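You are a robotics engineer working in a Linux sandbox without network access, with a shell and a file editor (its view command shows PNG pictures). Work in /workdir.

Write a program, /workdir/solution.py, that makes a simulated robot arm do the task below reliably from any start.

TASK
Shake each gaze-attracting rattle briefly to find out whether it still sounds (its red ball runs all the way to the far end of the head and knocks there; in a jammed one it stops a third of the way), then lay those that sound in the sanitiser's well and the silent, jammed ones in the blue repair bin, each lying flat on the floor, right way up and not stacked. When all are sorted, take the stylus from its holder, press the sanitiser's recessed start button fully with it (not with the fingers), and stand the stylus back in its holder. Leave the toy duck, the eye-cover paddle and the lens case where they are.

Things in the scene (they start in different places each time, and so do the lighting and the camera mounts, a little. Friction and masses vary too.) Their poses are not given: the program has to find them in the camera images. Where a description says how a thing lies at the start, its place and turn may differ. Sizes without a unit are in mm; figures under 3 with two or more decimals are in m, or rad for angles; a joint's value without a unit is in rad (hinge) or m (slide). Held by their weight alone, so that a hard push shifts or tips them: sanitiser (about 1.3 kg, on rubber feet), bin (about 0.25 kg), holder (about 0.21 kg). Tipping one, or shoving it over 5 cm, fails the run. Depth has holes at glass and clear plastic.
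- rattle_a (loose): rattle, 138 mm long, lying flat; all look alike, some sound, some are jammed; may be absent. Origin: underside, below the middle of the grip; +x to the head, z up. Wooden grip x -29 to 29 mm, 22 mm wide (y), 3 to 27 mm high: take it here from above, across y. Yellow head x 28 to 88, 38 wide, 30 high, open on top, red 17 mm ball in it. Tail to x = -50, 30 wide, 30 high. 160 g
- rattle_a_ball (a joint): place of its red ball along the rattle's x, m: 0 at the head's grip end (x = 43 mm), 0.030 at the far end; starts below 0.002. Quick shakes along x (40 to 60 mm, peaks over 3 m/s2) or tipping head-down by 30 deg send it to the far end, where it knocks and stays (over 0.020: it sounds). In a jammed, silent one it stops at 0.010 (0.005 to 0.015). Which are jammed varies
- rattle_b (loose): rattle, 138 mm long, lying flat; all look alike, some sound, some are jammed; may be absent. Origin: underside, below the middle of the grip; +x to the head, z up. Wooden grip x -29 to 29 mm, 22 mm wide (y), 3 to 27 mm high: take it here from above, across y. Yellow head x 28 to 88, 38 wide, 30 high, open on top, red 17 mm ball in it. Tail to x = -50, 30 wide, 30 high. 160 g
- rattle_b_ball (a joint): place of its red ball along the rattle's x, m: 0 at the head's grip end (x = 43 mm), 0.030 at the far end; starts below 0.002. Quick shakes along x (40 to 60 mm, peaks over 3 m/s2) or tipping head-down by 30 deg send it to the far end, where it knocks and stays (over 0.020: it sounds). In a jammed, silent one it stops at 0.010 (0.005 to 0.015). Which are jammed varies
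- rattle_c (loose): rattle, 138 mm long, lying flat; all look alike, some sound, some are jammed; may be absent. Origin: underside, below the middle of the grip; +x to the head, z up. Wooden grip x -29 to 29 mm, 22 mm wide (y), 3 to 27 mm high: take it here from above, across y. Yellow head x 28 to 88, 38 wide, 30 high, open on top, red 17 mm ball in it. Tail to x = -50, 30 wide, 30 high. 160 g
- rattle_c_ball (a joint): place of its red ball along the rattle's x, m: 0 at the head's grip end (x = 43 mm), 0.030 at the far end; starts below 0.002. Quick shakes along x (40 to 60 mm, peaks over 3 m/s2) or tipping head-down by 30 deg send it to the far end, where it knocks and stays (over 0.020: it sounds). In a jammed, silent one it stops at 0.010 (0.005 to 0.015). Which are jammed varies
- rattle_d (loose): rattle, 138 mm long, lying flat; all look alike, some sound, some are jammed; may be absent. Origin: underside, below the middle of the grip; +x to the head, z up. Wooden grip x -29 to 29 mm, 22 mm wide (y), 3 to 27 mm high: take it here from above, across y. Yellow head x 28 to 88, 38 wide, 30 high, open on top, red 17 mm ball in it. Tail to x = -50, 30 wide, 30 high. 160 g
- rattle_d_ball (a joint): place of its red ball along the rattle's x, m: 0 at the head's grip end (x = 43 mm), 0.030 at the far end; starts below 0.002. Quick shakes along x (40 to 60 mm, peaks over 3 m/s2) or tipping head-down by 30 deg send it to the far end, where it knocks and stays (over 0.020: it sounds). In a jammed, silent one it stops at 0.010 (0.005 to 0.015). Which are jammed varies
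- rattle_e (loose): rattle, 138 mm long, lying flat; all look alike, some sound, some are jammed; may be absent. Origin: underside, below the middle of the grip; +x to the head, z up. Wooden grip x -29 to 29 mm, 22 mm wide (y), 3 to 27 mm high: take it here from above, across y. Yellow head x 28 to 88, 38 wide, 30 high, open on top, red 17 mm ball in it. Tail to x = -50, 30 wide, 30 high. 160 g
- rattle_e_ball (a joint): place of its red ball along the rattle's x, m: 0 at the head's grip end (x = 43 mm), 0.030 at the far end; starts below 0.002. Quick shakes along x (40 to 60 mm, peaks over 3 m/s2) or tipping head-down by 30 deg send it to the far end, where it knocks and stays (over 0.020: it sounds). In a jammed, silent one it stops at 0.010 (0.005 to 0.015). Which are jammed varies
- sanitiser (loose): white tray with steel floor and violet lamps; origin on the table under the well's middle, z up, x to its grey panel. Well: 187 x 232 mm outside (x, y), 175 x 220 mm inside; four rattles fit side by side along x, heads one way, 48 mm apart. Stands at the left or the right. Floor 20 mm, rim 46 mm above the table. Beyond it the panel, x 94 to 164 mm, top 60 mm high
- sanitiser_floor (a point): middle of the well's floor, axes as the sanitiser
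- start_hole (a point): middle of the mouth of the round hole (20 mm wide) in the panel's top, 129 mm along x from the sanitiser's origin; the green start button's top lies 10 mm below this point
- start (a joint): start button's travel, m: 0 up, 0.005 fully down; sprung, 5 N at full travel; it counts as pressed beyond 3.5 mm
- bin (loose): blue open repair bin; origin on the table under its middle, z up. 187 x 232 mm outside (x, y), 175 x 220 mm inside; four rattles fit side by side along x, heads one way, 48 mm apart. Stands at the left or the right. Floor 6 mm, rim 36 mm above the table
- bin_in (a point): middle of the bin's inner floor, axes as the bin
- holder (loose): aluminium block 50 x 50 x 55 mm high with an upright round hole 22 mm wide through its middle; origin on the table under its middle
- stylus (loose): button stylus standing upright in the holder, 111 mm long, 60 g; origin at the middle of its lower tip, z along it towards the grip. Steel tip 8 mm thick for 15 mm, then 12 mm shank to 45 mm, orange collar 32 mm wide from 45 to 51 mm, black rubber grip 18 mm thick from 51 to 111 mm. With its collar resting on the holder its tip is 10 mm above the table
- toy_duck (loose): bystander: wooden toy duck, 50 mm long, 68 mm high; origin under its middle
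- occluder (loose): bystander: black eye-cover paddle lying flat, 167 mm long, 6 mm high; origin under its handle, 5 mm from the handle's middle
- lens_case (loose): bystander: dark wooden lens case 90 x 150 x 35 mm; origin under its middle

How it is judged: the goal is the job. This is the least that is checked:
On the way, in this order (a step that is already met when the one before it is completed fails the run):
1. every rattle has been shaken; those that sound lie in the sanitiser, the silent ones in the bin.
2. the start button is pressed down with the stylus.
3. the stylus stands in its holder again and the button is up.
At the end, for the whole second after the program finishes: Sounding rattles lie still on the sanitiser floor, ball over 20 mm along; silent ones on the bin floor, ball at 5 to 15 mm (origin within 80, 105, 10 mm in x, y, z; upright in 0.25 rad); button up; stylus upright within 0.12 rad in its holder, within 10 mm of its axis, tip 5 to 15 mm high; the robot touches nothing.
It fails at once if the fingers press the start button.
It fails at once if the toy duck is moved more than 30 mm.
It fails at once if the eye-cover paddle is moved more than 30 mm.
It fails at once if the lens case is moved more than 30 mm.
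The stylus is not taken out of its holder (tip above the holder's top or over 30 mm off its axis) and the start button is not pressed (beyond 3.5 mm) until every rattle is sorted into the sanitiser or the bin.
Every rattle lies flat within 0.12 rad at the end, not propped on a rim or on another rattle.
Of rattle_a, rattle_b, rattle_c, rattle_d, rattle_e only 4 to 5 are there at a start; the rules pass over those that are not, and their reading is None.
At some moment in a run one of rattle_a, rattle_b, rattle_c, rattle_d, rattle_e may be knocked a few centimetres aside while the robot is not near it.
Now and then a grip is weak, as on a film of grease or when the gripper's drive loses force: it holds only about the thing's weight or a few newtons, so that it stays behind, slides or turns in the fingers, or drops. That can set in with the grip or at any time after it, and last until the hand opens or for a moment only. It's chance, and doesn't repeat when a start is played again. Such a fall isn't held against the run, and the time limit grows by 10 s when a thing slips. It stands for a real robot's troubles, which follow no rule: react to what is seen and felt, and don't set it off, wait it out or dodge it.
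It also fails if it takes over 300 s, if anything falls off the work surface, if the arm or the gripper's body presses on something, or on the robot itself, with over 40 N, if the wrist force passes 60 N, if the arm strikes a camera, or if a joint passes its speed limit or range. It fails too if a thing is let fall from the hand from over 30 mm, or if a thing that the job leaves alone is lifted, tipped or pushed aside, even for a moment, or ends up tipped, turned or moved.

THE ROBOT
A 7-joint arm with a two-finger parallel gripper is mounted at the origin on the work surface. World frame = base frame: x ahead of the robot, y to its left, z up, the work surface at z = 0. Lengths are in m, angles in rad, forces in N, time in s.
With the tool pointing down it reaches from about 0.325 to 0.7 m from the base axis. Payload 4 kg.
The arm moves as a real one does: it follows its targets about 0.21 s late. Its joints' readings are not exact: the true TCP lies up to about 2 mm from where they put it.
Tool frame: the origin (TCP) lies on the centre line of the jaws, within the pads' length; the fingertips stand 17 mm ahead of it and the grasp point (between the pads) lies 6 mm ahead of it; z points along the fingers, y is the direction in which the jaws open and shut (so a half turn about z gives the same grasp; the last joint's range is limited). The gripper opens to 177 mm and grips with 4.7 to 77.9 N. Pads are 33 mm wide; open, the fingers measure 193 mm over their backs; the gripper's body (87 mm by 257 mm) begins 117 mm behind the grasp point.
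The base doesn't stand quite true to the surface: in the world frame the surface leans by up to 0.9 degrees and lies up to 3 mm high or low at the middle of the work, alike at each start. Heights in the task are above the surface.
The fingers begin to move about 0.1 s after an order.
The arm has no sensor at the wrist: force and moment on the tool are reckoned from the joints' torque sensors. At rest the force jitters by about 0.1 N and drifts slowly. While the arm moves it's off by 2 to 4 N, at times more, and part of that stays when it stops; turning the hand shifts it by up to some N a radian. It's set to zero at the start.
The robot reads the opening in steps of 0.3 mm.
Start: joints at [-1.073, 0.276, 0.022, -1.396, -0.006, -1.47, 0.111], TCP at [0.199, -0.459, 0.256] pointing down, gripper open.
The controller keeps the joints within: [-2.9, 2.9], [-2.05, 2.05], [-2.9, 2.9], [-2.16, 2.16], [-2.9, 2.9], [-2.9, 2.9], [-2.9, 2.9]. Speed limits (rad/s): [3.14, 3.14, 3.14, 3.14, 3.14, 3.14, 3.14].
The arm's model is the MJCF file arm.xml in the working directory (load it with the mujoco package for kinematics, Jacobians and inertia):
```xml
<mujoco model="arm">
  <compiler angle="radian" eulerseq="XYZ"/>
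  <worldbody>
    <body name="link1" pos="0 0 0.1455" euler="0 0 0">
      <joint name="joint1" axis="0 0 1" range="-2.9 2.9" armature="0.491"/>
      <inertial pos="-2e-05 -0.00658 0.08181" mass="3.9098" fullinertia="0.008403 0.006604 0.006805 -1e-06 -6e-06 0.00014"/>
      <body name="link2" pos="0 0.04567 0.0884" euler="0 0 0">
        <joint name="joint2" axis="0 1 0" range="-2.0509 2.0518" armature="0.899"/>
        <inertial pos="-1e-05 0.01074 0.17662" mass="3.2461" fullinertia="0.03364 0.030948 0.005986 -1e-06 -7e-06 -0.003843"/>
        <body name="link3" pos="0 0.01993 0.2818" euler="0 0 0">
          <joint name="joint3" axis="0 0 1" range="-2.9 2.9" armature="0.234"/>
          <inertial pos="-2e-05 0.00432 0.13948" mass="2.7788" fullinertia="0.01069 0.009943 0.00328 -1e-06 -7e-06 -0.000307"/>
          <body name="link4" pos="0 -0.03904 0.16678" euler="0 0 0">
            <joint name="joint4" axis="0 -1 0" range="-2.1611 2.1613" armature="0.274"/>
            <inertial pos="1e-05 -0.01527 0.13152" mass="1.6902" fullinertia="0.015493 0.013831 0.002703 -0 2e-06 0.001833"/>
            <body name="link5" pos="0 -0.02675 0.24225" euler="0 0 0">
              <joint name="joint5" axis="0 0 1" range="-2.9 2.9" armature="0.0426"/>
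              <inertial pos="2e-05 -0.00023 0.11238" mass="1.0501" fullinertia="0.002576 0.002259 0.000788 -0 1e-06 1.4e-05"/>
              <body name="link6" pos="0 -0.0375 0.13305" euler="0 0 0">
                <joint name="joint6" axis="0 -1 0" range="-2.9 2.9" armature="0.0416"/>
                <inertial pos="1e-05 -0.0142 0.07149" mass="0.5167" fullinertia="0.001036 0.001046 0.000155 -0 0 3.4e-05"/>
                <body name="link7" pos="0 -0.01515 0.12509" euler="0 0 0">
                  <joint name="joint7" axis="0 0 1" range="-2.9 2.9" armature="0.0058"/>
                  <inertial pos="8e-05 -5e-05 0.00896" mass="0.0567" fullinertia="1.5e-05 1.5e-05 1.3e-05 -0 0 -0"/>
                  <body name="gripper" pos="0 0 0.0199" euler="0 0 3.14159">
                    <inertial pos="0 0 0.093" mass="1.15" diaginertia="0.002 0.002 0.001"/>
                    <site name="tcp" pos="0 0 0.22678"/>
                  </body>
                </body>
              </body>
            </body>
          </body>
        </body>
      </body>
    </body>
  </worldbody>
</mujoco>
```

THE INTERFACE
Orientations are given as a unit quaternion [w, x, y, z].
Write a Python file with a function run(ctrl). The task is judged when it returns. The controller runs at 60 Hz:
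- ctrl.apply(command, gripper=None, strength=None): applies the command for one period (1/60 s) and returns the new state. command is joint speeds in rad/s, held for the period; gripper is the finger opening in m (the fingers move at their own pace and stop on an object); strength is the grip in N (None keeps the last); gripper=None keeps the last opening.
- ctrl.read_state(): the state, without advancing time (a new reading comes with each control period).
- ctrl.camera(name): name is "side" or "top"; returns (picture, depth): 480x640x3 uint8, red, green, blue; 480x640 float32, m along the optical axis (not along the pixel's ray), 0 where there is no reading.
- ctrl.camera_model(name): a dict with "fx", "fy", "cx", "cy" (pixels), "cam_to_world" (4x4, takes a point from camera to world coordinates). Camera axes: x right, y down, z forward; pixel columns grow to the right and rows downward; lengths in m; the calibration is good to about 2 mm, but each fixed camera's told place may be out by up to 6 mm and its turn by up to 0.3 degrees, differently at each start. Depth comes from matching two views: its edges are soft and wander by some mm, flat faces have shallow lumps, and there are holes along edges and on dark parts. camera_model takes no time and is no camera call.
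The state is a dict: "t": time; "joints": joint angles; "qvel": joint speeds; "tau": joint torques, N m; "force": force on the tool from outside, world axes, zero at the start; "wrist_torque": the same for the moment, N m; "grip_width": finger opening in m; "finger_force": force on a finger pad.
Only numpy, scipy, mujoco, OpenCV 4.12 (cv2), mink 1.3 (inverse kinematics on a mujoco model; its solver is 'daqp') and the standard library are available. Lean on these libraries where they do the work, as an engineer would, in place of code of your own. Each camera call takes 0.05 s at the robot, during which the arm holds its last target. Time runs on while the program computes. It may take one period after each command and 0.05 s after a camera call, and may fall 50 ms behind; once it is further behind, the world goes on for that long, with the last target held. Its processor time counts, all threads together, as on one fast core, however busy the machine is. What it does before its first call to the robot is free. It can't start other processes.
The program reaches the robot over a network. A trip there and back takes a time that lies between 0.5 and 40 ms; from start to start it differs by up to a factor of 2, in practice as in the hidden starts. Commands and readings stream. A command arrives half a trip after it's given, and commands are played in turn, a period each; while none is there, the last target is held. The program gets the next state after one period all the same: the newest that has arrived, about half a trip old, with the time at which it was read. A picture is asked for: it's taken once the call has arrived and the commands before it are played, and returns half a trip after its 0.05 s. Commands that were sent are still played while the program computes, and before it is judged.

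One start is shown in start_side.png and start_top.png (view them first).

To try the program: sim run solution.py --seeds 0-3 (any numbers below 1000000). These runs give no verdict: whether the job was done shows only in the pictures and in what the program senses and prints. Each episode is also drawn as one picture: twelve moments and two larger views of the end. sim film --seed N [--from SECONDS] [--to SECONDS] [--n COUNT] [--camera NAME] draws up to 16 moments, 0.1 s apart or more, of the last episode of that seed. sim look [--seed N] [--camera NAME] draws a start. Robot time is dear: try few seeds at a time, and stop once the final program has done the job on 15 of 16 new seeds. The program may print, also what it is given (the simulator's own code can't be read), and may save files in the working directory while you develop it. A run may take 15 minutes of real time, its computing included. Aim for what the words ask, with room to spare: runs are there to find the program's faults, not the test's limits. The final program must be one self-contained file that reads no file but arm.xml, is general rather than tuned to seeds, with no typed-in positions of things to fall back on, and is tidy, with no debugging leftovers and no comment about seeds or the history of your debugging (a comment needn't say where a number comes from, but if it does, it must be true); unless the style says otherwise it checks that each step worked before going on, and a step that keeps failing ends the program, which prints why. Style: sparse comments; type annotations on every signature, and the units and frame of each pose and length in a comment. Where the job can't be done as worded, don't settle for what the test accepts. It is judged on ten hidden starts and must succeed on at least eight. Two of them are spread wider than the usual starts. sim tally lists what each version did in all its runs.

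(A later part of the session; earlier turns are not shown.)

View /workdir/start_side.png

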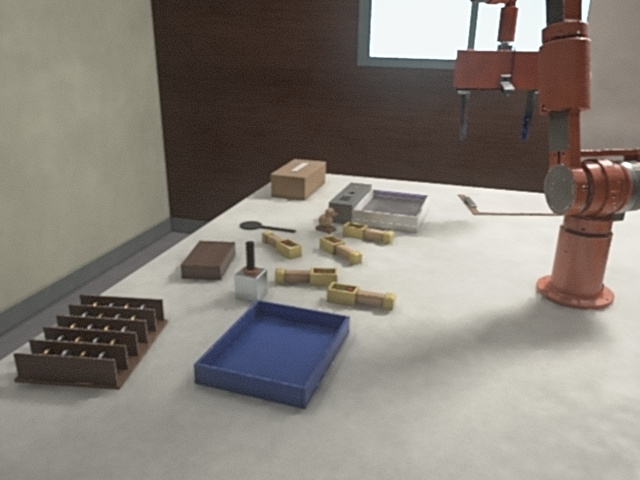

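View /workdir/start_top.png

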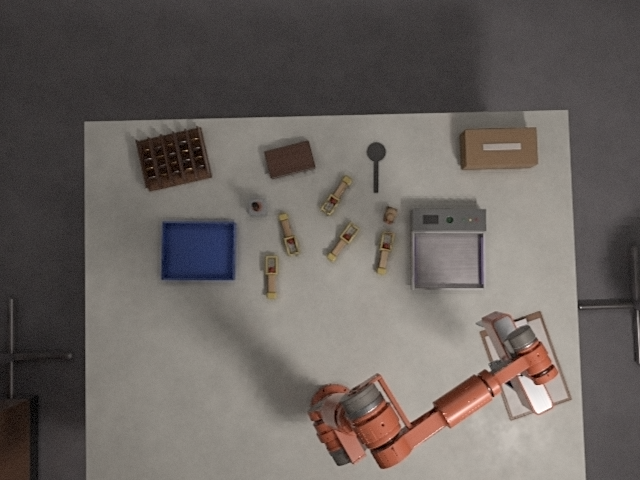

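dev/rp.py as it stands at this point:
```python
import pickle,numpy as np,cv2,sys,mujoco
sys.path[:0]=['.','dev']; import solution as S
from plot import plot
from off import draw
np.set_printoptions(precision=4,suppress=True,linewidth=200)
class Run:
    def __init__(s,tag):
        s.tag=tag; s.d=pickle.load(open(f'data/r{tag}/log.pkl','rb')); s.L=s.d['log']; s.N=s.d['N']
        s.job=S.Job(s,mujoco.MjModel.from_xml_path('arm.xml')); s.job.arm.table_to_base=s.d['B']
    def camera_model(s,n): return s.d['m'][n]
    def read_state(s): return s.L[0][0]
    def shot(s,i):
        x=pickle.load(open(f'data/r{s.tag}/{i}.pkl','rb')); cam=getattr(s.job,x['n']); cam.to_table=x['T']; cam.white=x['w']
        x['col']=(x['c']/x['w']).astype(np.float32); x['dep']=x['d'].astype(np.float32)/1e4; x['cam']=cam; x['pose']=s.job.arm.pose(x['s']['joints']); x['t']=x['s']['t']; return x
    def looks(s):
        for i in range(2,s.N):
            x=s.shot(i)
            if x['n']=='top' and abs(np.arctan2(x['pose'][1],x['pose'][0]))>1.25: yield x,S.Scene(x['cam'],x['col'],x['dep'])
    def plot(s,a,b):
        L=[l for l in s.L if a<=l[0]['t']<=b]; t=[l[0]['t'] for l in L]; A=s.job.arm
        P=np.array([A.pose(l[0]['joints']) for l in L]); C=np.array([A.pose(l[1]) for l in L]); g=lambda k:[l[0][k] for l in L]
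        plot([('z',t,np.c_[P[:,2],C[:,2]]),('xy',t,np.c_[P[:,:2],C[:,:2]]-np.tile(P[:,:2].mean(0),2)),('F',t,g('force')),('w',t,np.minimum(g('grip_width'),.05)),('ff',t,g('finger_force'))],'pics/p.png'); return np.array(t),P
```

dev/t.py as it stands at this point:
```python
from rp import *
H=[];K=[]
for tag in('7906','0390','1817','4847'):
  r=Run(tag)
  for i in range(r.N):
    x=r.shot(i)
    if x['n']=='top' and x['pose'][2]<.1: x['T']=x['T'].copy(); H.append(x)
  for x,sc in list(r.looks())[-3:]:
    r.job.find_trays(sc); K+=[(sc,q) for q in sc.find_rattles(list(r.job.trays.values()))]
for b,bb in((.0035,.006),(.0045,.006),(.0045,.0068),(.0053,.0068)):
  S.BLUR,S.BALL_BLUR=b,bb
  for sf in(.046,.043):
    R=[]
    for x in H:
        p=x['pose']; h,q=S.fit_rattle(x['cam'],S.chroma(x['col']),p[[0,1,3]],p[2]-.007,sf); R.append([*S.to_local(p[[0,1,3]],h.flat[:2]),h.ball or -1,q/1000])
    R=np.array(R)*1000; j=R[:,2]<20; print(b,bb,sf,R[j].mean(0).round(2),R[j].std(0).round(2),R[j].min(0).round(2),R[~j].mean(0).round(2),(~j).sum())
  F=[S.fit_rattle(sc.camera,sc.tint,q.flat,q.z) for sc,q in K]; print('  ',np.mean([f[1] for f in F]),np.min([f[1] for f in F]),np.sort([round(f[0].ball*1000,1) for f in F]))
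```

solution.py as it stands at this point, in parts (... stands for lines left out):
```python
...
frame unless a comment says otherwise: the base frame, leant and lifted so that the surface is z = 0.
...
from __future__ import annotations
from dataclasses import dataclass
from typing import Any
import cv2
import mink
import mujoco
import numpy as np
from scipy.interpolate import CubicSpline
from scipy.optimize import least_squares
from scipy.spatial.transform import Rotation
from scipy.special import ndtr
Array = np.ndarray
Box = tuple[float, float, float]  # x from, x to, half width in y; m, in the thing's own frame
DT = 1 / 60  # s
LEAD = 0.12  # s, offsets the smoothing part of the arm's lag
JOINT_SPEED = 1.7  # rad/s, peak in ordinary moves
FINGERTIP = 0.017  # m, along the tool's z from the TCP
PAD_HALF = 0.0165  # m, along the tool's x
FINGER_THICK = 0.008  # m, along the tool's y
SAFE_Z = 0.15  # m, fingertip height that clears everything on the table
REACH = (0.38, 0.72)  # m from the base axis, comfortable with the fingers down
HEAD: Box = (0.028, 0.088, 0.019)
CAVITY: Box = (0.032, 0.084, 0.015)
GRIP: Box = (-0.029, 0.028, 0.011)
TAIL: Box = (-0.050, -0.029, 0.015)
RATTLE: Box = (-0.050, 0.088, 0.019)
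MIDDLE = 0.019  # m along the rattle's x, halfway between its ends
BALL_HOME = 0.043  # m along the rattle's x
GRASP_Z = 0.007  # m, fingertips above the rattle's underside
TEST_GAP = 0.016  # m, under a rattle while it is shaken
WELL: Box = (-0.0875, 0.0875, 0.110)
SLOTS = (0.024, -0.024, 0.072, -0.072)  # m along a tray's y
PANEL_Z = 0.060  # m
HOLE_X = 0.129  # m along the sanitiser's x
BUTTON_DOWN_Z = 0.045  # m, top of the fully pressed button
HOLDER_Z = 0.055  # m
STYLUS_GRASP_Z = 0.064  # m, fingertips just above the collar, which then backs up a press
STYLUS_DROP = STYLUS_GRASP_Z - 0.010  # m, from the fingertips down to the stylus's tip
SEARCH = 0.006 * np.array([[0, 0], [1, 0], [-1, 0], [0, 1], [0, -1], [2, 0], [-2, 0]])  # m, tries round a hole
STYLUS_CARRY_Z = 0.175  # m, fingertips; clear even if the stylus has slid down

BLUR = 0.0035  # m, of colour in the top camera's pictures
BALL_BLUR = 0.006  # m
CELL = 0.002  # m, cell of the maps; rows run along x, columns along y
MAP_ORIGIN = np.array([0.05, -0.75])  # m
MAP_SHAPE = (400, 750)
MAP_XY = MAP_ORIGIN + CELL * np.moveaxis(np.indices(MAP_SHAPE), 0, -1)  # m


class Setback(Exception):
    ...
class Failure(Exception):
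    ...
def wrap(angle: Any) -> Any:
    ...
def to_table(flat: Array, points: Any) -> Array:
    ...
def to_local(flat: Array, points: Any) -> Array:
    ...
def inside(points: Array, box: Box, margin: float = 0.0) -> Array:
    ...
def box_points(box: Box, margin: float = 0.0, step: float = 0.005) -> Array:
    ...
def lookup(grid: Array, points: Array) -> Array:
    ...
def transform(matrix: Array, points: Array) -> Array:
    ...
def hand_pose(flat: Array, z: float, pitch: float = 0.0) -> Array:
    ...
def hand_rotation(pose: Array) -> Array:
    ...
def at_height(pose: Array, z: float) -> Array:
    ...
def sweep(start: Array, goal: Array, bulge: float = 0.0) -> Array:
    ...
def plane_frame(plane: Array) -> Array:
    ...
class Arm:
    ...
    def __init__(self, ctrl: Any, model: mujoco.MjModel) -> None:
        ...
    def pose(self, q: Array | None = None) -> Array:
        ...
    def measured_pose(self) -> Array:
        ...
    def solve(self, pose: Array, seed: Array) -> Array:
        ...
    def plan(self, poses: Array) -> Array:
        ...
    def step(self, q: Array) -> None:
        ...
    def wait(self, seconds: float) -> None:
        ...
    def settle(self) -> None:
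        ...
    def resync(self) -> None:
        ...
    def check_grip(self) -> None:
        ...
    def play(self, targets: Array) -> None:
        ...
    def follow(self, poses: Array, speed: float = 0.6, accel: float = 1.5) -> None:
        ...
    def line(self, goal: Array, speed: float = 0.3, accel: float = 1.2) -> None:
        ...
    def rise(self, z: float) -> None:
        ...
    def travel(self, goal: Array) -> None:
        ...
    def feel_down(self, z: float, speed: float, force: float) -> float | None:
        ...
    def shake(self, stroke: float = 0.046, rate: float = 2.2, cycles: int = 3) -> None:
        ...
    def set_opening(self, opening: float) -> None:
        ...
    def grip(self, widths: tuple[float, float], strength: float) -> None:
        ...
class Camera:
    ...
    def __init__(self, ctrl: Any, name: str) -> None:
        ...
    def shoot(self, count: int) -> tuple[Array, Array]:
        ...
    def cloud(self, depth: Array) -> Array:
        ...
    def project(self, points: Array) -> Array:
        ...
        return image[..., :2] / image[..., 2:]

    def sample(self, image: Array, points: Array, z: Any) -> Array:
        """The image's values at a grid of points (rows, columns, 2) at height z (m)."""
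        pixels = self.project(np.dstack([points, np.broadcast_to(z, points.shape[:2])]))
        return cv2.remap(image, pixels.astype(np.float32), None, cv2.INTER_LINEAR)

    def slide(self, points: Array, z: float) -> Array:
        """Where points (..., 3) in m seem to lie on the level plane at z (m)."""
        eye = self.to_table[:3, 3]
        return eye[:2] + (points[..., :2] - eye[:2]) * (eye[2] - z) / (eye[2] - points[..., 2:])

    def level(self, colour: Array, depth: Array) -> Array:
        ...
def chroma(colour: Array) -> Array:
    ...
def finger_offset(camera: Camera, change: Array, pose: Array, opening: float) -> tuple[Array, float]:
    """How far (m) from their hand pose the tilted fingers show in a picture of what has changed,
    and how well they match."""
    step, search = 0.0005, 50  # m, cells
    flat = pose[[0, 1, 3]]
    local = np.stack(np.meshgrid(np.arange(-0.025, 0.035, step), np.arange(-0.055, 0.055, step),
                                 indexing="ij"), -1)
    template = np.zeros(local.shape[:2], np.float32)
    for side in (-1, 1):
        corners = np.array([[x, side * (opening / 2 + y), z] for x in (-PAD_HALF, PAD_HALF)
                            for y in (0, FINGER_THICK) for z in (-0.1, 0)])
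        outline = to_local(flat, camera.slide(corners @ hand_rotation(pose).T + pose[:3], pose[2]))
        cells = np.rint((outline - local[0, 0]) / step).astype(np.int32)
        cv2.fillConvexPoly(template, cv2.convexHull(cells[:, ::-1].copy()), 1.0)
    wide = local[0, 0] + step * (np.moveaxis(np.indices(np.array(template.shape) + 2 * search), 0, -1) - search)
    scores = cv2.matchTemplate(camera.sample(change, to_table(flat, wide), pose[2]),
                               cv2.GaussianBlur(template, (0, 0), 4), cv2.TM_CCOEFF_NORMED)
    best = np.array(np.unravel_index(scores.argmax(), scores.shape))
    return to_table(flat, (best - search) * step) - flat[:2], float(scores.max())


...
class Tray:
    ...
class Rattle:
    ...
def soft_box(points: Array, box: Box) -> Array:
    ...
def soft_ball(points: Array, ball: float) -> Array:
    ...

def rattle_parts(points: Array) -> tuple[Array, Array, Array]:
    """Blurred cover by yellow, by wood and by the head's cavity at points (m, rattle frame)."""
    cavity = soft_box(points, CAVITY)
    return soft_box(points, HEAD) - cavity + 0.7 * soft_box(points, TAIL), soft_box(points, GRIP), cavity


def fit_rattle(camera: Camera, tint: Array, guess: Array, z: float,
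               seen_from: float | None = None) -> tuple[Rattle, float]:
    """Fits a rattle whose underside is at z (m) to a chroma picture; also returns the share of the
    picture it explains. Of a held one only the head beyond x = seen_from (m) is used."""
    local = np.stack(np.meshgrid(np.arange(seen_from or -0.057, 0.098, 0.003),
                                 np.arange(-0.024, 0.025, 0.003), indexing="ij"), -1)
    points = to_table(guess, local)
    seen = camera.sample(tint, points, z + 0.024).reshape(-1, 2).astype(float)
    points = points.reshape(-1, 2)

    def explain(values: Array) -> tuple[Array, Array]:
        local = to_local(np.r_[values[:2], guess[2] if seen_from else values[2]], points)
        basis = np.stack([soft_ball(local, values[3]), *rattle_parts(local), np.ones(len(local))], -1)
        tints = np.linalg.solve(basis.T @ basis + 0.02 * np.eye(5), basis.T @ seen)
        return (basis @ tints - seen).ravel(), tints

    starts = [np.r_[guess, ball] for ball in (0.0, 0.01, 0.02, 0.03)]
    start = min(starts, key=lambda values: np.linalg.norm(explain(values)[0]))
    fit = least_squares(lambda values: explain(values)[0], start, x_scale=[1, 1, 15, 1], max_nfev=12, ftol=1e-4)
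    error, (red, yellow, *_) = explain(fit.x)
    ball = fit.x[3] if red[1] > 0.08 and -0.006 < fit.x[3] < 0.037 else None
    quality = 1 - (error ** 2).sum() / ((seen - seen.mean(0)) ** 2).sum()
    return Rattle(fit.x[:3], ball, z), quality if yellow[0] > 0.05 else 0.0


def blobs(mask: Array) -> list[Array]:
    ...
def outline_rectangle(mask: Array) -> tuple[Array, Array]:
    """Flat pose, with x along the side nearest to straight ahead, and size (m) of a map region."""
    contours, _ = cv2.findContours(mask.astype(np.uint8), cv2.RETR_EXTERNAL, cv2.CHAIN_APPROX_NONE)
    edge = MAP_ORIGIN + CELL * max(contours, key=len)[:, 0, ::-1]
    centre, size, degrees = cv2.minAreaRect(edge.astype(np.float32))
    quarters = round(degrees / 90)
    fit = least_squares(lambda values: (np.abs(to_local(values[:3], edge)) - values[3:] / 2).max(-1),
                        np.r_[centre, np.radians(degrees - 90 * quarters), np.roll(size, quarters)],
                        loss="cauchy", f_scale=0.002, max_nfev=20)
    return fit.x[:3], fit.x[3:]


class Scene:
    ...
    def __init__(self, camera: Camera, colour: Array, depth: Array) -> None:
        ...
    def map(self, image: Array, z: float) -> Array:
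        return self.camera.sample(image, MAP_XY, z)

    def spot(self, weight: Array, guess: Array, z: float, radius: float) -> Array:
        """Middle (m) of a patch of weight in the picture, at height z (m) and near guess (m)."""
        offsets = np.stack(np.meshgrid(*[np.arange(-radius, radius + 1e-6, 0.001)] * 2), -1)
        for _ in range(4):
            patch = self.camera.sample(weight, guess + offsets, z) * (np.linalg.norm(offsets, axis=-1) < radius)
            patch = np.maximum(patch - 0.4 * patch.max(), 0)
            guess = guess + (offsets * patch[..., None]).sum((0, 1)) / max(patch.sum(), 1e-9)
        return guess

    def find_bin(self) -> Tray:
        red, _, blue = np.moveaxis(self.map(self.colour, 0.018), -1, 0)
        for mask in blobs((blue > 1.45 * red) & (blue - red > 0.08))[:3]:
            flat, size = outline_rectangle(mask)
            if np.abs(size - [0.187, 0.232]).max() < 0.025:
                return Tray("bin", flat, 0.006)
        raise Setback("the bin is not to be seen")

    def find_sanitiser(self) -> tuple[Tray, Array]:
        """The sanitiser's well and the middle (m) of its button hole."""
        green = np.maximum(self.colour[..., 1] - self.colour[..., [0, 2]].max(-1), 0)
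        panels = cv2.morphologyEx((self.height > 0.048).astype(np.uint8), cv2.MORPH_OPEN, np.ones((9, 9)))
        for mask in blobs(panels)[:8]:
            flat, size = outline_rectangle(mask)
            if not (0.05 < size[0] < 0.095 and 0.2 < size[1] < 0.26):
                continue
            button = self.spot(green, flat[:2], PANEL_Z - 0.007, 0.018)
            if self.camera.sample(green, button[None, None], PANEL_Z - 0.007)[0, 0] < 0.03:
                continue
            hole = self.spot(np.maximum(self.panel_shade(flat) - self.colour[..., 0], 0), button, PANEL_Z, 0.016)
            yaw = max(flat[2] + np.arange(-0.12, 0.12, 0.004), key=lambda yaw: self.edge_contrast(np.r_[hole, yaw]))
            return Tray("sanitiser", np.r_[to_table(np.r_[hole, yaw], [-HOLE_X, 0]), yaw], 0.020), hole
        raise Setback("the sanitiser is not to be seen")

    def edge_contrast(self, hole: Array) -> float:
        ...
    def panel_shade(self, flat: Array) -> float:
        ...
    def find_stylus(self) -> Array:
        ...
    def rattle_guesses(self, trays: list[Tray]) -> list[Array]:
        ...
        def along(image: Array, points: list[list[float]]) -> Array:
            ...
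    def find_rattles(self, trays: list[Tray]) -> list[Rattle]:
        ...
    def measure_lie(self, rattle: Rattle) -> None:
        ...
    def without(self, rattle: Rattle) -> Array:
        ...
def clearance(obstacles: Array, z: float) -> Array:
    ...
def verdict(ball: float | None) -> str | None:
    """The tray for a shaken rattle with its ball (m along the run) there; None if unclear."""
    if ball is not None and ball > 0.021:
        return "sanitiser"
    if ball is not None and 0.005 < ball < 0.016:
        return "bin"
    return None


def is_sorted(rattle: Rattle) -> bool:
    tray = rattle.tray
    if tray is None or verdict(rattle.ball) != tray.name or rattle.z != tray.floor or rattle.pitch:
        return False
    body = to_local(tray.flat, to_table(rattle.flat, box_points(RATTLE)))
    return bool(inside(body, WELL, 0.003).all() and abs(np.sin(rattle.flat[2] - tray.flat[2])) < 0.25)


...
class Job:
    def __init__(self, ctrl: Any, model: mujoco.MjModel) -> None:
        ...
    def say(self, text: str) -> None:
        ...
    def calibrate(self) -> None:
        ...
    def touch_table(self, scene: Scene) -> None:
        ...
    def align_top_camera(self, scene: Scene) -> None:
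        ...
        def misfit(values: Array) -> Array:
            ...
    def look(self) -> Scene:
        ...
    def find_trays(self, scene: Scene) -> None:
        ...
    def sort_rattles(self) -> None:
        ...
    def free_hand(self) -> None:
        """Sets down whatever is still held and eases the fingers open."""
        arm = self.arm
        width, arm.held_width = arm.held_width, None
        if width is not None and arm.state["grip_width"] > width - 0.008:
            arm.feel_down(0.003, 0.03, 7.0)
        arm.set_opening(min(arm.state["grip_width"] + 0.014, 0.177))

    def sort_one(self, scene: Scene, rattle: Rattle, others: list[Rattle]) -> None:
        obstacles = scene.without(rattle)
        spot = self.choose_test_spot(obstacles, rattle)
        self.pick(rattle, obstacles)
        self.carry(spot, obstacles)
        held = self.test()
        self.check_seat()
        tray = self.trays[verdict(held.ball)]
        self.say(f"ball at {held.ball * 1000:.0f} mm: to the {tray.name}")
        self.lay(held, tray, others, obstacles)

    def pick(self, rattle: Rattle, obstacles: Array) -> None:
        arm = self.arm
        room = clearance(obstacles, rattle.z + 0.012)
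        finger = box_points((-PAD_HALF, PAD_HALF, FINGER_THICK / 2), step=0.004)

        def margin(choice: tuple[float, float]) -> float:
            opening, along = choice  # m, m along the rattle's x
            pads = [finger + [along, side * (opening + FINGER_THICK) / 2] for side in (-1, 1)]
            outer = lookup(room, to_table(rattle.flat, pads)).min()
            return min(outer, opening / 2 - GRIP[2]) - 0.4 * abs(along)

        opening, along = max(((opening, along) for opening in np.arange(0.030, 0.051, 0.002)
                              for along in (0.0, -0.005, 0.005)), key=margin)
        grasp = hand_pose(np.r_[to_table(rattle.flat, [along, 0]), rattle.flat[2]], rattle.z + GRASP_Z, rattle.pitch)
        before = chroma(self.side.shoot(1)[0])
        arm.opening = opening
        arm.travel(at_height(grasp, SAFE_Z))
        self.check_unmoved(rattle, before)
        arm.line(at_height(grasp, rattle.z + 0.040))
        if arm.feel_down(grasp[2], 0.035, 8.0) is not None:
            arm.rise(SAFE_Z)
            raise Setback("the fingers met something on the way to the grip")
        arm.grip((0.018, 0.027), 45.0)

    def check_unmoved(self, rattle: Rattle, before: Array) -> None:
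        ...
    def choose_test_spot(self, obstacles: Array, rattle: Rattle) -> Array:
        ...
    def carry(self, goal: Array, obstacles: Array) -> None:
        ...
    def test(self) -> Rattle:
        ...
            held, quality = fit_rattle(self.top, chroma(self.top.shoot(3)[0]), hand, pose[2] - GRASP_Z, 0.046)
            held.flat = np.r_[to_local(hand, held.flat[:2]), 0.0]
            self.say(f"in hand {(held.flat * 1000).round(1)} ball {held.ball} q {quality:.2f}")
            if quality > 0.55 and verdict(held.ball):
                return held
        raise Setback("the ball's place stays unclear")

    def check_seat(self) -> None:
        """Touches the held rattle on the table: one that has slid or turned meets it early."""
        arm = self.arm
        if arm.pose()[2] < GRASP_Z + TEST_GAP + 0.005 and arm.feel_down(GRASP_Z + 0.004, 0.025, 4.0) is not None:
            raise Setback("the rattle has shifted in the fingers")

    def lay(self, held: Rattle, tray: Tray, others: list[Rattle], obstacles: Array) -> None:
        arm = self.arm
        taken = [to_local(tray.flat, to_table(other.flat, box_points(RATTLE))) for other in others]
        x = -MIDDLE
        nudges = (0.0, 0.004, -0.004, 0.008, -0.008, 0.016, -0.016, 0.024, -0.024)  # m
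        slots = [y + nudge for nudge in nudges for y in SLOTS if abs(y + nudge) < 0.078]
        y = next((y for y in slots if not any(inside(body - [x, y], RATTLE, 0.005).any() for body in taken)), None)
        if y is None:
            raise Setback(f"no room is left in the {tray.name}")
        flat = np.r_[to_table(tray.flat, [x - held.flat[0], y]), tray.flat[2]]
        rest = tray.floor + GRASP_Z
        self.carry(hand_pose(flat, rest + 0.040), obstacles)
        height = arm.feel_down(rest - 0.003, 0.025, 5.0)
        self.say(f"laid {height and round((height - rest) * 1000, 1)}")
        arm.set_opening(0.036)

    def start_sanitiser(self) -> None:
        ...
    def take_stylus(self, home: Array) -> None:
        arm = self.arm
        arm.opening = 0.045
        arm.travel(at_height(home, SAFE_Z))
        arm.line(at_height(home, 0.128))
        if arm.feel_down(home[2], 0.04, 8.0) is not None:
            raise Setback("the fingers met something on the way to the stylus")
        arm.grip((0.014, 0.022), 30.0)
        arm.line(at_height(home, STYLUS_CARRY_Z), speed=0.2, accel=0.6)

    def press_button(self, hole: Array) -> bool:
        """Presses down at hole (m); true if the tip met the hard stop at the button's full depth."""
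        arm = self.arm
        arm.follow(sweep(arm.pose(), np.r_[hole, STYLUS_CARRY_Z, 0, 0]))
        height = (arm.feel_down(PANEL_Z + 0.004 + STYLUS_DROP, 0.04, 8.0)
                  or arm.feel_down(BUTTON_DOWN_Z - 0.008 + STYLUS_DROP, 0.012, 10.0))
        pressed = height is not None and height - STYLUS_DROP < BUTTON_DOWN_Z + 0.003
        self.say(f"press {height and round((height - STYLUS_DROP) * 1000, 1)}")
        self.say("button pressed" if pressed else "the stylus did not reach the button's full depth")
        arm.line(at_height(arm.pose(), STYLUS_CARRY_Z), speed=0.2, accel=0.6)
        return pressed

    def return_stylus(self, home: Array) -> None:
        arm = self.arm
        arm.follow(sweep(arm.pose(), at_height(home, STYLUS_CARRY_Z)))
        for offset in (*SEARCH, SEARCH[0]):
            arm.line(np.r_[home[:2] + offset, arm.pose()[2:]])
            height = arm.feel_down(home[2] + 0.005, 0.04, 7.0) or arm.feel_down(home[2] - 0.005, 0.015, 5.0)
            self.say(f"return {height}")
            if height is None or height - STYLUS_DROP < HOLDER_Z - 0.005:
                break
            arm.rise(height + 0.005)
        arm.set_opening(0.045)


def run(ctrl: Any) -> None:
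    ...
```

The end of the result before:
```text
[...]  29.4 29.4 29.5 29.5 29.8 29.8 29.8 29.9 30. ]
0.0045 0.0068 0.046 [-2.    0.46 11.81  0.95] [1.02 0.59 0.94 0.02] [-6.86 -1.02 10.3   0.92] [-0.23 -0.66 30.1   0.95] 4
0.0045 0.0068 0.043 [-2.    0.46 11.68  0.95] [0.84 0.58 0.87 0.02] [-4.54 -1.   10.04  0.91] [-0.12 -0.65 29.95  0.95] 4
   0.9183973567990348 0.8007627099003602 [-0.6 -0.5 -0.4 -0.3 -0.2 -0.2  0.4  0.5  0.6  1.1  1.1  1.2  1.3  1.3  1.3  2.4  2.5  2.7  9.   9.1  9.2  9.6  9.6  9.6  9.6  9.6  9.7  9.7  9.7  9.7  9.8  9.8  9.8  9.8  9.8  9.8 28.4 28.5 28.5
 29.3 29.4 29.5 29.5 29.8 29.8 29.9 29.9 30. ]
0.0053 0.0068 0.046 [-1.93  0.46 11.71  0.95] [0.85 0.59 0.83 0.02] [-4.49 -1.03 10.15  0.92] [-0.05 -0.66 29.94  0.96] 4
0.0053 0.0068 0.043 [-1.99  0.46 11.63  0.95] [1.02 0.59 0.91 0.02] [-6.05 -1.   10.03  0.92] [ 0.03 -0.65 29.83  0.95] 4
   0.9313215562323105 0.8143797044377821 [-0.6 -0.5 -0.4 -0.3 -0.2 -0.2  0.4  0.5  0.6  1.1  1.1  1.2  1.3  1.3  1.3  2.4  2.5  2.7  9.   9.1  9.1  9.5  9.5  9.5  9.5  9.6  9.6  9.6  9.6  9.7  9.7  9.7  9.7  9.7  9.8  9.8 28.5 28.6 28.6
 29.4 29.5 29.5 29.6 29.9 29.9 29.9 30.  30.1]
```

```bash
cd /workdir; python - <<'E'
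s=open('solution.py').read()
def rep(a,b):
    global s
    assert a in s,a
    s=s.replace(a,b)
rep("BLUR = 0.0035","BLUR = 0.005"); rep("BALL_BLUR = 0.006 ","BALL_BLUR = 0.007 ")
rep('''def fit_rattle(camera: Camera, tint: Array, guess: Array, z: float,
               seen_from: float | None = None) -> tuple[Rattle, float]:''','''def fit_rattle(camera: Camera, tint: Array, guess: Array, z: float) -> tuple[Rattle, float]:''')
rep(" Of a held one only the head beyond x = seen_from (m) is used.","")
rep("seen_from or -0.057","-0.057"); rep("np.r_[values[:2], guess[2] if seen_from else values[2]]","values[:3]")
rep("yellow[0] > 0.05","yellow[0] > 0.08")
a=s.index('    def spot('); b=s.index('    def find_bin'); sp=s[a:b]; s=s[:a]+s[b:]
rep("    def slide(",sp.replace("self.camera.sample","self.sample").replace("in the picture","in a picture")+"    def slide(")
s=s.replace("self.spot(","self.camera.spot(")
a=s.index('    def test('); b=s.index('    def check_seat')
s=s[:a]+'''    def test(self, along: float) -> Tray:
        """Shakes the rattle, held at along (m) on its x, and tells from its ball where it belongs."""
        arm = self.arm
        run = np.arange(0.004, 0.042, 0.001)  # m
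        for _ in range(2):
            arm.shake()
            pose = arm.measured_pose()
            flat = np.r_[to_table(pose[[0, 1, 3]], [BALL_HOME - along, 0]), pose[3]]
            track, z = to_table(flat, np.c_[run, 0 * run]), pose[2] - GRASP_Z + 0.02
            red = chroma(self.top.shoot(3)[0])[..., 1]
            profile = self.top.sample(red, track[None], z)[0]
            ball = to_local(flat, self.top.spot(red, track[profile.argmax()], z, 0.009))[0]
            self.say(f"shaken: the ball is {ball * 1000:.1f} mm along")
            if profile.max() > 0.08 and verdict(ball):
                return self.trays[verdict(ball)]
        raise Setback("the ball's place stays unclear")

'''+s[b:]
a=s.index('    if ball is not None and ball > 0.021'); b=s.index('def is_sorted')
s=s[:a]+'''    if ball is not None and 0.023 < ball < 0.036:
        return "sanitiser"
    if ball is not None and 0.005 < ball < 0.015:
        return "bin"
    return None


'''+s[b:]
rep('''        self.pick(rattle, obstacles)
        self.carry(spot, obstacles)
        held = self.test()
        self.check_seat()
        tray = self.trays[verdict(held.ball)]
        self.say(f"ball at {held.ball * 1000:.0f} mm: to the {tray.name}")
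        self.lay(held, tray, others, obstacles)
''','''        along = self.pick(rattle, obstacles)
        self.carry(spot, obstacles)
        tray = self.test(along)
        self.check_seat()
        self.lay(along, tray, others, obstacles)
''')
rep("    def pick(self, rattle: Rattle, obstacles: Array) -> None:\n",'    def pick(self, rattle: Rattle, obstacles: Array) -> float:\n        """Grips the rattle and returns where on its x (m)."""\n')
rep("        arm.grip((0.018, 0.027), 45.0)\n","        arm.grip((0.018, 0.027), 55.0)\n        return along\n")
rep("def lay(self, held: Rattle,","def lay(self, along: float,"); rep("x - held.flat[0]","x + along")
rep("(0.0, -0.005, 0.005)","(0.0, -0.005)")
rep("grasp[2], 0.035, 8.0","grasp[2], 0.022, 7.0"); rep("arm.feel_down(0.003, 0.03, 7.0)","arm.feel_down(0.003, 0.018, 6.0)")
rep("GRASP_Z + 0.004, 0.025, 4.0","GRASP_Z + 0.004, 0.018, 4.5"); rep("rest - 0.003, 0.025, 5.0","rest - 0.003, 0.022, 5.0")
s=s.replace(", 0.04, 8.0)",", 0.025, 7.0)").replace(", 0.04, 7.0)",", 0.025, 7.0)")
open('solution.py','w').write(s)
E
cat > dev/t.py <<'E'
from rp import *
for tag in('7906','0390','1817','4847'):
  r=Run(tag); B=[]
  for i in range(r.N):
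    x=r.shot(i)
    if x['n']=='top' and x['pose'][2]<.1:
        pose=x['pose']; run=np.arange(.004,.042,.001); flat = np.r_[S.to_table(pose[[0, 1, 3]], [.043, 0]), pose[3]]
        track, z = S.to_table(flat, np.c_[run, 0 * run]), pose[2] +.013; red=S.chroma(x['col'])[...,1]; pr=x['cam'].sample(red,track[None],z)[0]
        B.append((S.to_local(flat,x['cam'].spot(red,track[pr.argmax()],z,.009))[0]*1000,pr.max()))
  print(np.array(B).T.round(2))
Run('0390').plot(25,30)
E
python dev/t.py
```

View /workdir/pics/p.png

```text
[[29.73 10.72 10.77  8.56]
 [ 0.23  0.24  0.22  0.25]]
[[32.34 31.93 29.51  9.31]
 [ 0.18  0.24  0.26  0.24]]
[[ 7.75  7.19  7.91  9.43  9.33  9.65  9.58  9.64  9.83  9.77  9.68  9.89  9.51  9.78  9.83  9.62 10.07  9.77  9.83  9.85  9.74  9.63  9.35  9.88]
 [ 0.22  0.27  0.22  0.16  0.17  0.16  0.16  0.18  0.17  0.17  0.18  0.17  0.17  0.18  0.17  0.17  0.18  0.17  0.17  0.18  0.17  0.17  0.17  0.16]]
[[ 8.72  8.67  9.11  9.41  9.08  9.58 10.68  9.28 10.98  9.49  9.11  9.04  8.8   8.12  8.76  9.14  8.72  9.04 10.1   9.37 10.29  9.32  9.05  9.29]
 [ 0.22  0.22  0.22  0.23  0.22  0.24  0.22  0.17  0.22  0.19  0.22  0.18  0.25  0.27  0.25  0.21  0.21  0.22  0.2   0.17  0.22  0.18  0.21  0.18]]
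```

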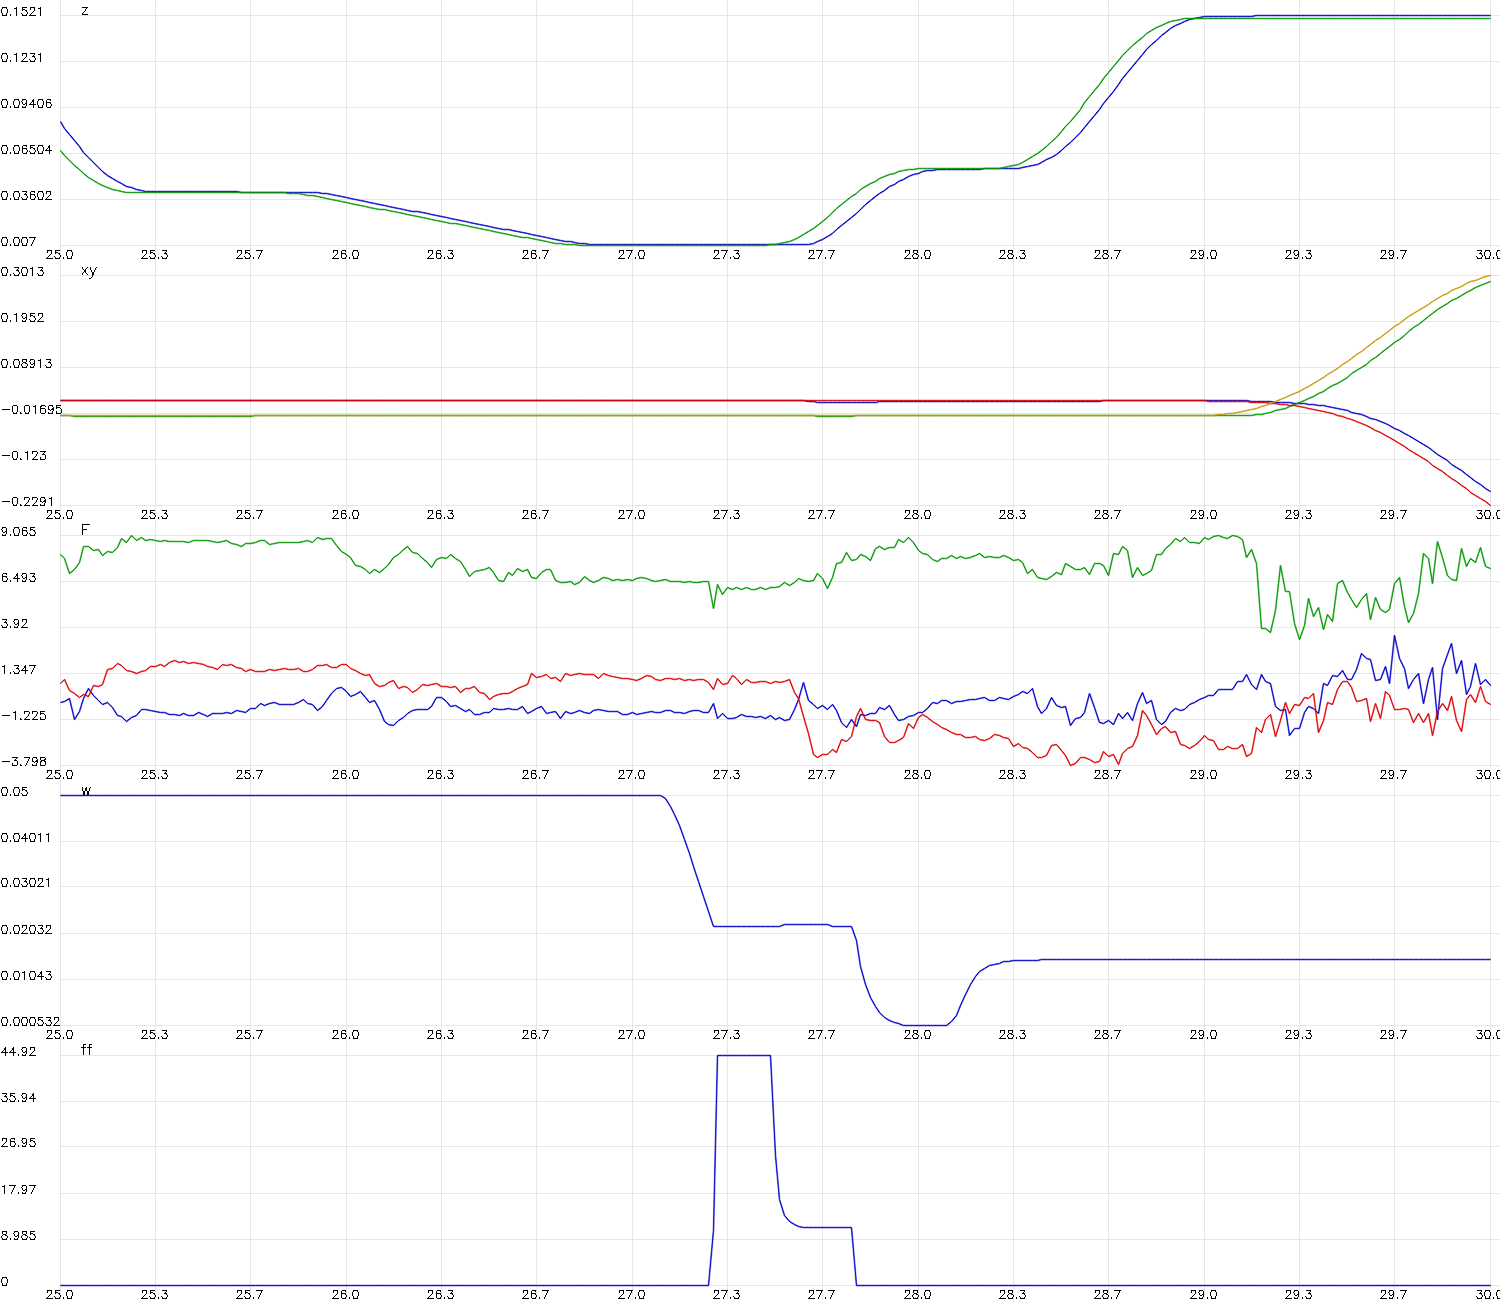

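```bash
cd /workdir; rm -r data/r1817 data/r4847; cat > dev/ex2.py <<'E'
import sys,numpy as np
sys.path[:0]=['/workdir','/workdir/dev']; import solution as S, rec
from solution import *
def script(ctrl):
    j=S.Job(ctrl,mujoco.MjModel.from_xml_path('arm.xml')); a=j.arm; j.calibrate()
    sc=j.look(); j.find_trays(sc); rs=sc.find_rattles(list(j.trays.values()))
    r=min(rs,key=lambda r:np.hypot(*r.flat[:2])); ob=sc.without(r); j.pick(r,ob)
    az=1.25; flat=np.array([.45*np.cos(az),.45*np.sin(az),az]); j.carry(hand_pose(flat,.02),ob); j.free_hand()
    def look():
        a.travel(np.array([.094,-.42,.15,-.8,0])); a.wait(.1); return Scene(j.top,*j.top.shoot(4))
    for k in range(2):
        if k:
            rs=sc.find_rattles([]); print(rs); r=[r for r in rs if np.linalg.norm(r.flat[:2]-flat[:2])<.06]
            if r: flat=r[0].flat
        g=np.r_[to_table(flat,[MIDDLE,0]),.013,flat[2]+np.pi/2,-.6]
        a.rise(.06); a.set_opening(.165); a.travel(at_height(g,.15)); a.line(at_height(g,.05)); print(a.feel_down(g[2],.022,7))
        a.grip((.13,.145),40); a.rise(.035); a.line(np.r_[a.pose()[:4],.6]); print(a.feel_down(.012,.018,5)); a.set_opening(.165)
        sc=look()
    print(sc.find_rattles([]))
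    home=np.r_[sc.find_stylus(),STYLUS_GRASP_Z,0,0]; j.take_stylus(home)
    a.follow(sweep(a.pose(),np.r_[j.hole,STYLUS_CARRY_Z,0,0])); a.feel_down(.052+STYLUS_DROP,.025,5)
    a.set_opening(.03); a.rise(.2); j.say('left'); a.wait(1); sc=look(); j.side.shoot(2)
def run(ctrl):
    S.run=script; rec.run(ctrl)
E
time sim run dev/ex2.py --seeds 0-1
```

```text
seed 0: ran (78.04 s, 0.73 s of it while the program computed)
  peaks (forces smoothed over 0.04 s; joint_speed as a share of its limit): {'wrist_N': 14.62, 'joint_speed': 0.63}
  printed:
    tag 7906
       5.1 s  table felt +2.3 mm from where it was seen
       8.9 s  fingers at [ 0.36 -0.17  0.16  1.13 -0.8 ] seen [3.6 0.5] mm off, match 0.98
       9.8 s  fingers at [ 0.42 -0.11  0.16  1.32 -0.8 ] seen [4.7 0.4] mm off, match 0.98
      10.8 s  fingers at [ 0.36  0.14  0.16  1.94 -0.8 ] seen [6.8 0.5] mm off, match 0.97
      15.8 s  fingers at [ 0.36  0.14  0.16 -1.2  -0.8 ] seen [2.8 6.5] mm off, match 0.93
      17.0 s  fingers at [ 0.42 -0.11  0.16 -1.82 -0.8 ] seen [4.9 7. ] mm off, match 0.97
      17.8 s  fingers at [ 0.36 -0.17  0.16 -2.01 -0.8 ] seen [5.2 6.4] mm off, match 0.97
      18.8 s  shift [-4.7 -3.5  0.3 -3.2] res [ 0.3 -0.1  0.9 -0.1  0.9 -0.  -0.7 -0.1 -0.5  0.4 -0.8 -0.1  0.1 -1. ]
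    None
    0.021765286868723373
    [Rattle(flat=array([0.14168518, 0.42834696, 1.28456009]), ball=None, z=0.0, pitch=0.0, tray=None), Rattle(flat=array([ 0.52990307, -0.0616548 ,  0.01292246]), ball=np.float64(0.00019990640198049373), z=0.0, pitch=0.0, tray=None), Rattle(flat=array([ 0.54674601,  0.01653252, -0.02308468]), ball=np.float64(0.0005263322017263858), z=0.0, pitch=0.0, tray=None), Rattle(flat=array([ 0.70369972, -0.10481796, -2.08322027]), ball=np.float64(0.0014256499998995258), z=0.0, pitch=0.0, tray=None)]
    None
    0.0190781366786607
    [Rattle(flat=array([0.09637413, 0.4397133 , 1.08962562]), ball=None, z=0.0, pitch=0.0, tray=None), Rattle(flat=array([ 0.52985898, -0.06167378,  0.01227031]), ball=np.float64(0.00018331081920026102), z=0.0, pitch=0.0, tray=None), Rattle(flat=array([ 0.54676027,  0.01646359, -0.02254018]), ball=np.float64(0.0005252145682268644), z=0.0, pitch=0.0, tray=None), Rattle(flat=array([ 0.70368558, -0.10471531, -2.08235907]), ball=np.float64(0.0015575292018222945), z=0.0, pitch=0.0, tray=None)]
      73.4 s  left
seed 1: ran (75.63 s, 0.62 s of it while the program computed)
  peaks (forces smoothed over 0.04 s; joint_speed as a share of its limit): {'wrist_N': 19.52, 'joint_speed': 0.65}
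  printed:
    tag 0390
       5.1 s  table felt +3.3 mm from where it was seen
       8.6 s  fingers at [ 0.4  -0.15  0.16  1.22 -0.8 ] seen [-4.6 10.7] mm off, match 0.98
      10.1 s  fingers at [ 0.59  0.11  0.16  1.75 -0.8 ] seen [-3.6 11.5] mm off, match 0.96
      11.5 s  fingers at [ 0.37  0.15  0.16  1.96 -0.8 ] seen [-3.2 10.6] mm off, match 0.97
      16.5 s  fingers at [ 0.37  0.15  0.16 -1.19 -0.8 ] seen [-6.6 16.2] mm off, match 0.92
      17.9 s  fingers at [ 0.59  0.11  0.16 -1.39 -0.8 ] seen [-5.7 17.3] mm off, match 0.93
      19.4 s  fingers at [ 0.4  -0.15  0.16 -1.92 -0.8 ] seen [-4.2 16. ] mm off, match 0.98
      20.4 s  shift [  4.6 -13.7  -1.8  -2.9] res [ 0.7 -0.2  0.6  0.4  0.6 -0.3 -0.6 -0.  -0.4  0.5 -0.9 -0.4 -0.5 -0.9]
    None
    0.01971107268568162
    [Rattle(flat=array([0.14138016, 0.42807218, 1.29027125]), ball=None, z=0.0, pitch=0.0, tray=None), Rattle(flat=array([0.68987555, 0.13944811, 1.94045815]), ball=np.float64(0.00042892113489519665), z=0.0, pitch=0.0, tray=None), Rattle(flat=array([0.47949573, 0.02050041, 0.49513914]), ball=np.float64(0.0008777923980374425), z=0.0, pitch=0.0, tray=None), Rattle(flat=array([ 0.57135501, -0.18706826, -3.05647307]), ball=np.float64(0.0011349430309671154), z=0.0, pitch=0.0, tray=None)]
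    None
    0.018762169572898252
    [Rattle(flat=array([0.1380456 , 0.430373  , 1.34058296]), ball=None, z=0.0, pitch=0.0, tray=None), Rattle(flat=array([0.68989613, 0.13939165, 1.94436101]), ball=np.float64(0.0004893296277541575), z=0.0, pitch=0.0, tray=None), Rattle(flat=array([0.47943328, 0.02050321, 0.49475789]), ball=np.float64(0.0009030965210415497), z=0.0, pitch=0.0, tray=None), Rattle(flat=array([ 0.57134746, -0.18706729, -3.05528994]), ball=np.float64(0.0010897784796992148), z=0.0, pitch=0.0, tray=None)]
      71.8 s  left
seed 0 drawn, picture: /workdir/pics/film_17_0.png
seed 1 drawn, picture: /workdir/pics/film_17_1.png
2 run

real	3m48.050s
user	0m0.077s
sys	0m0.017s
```

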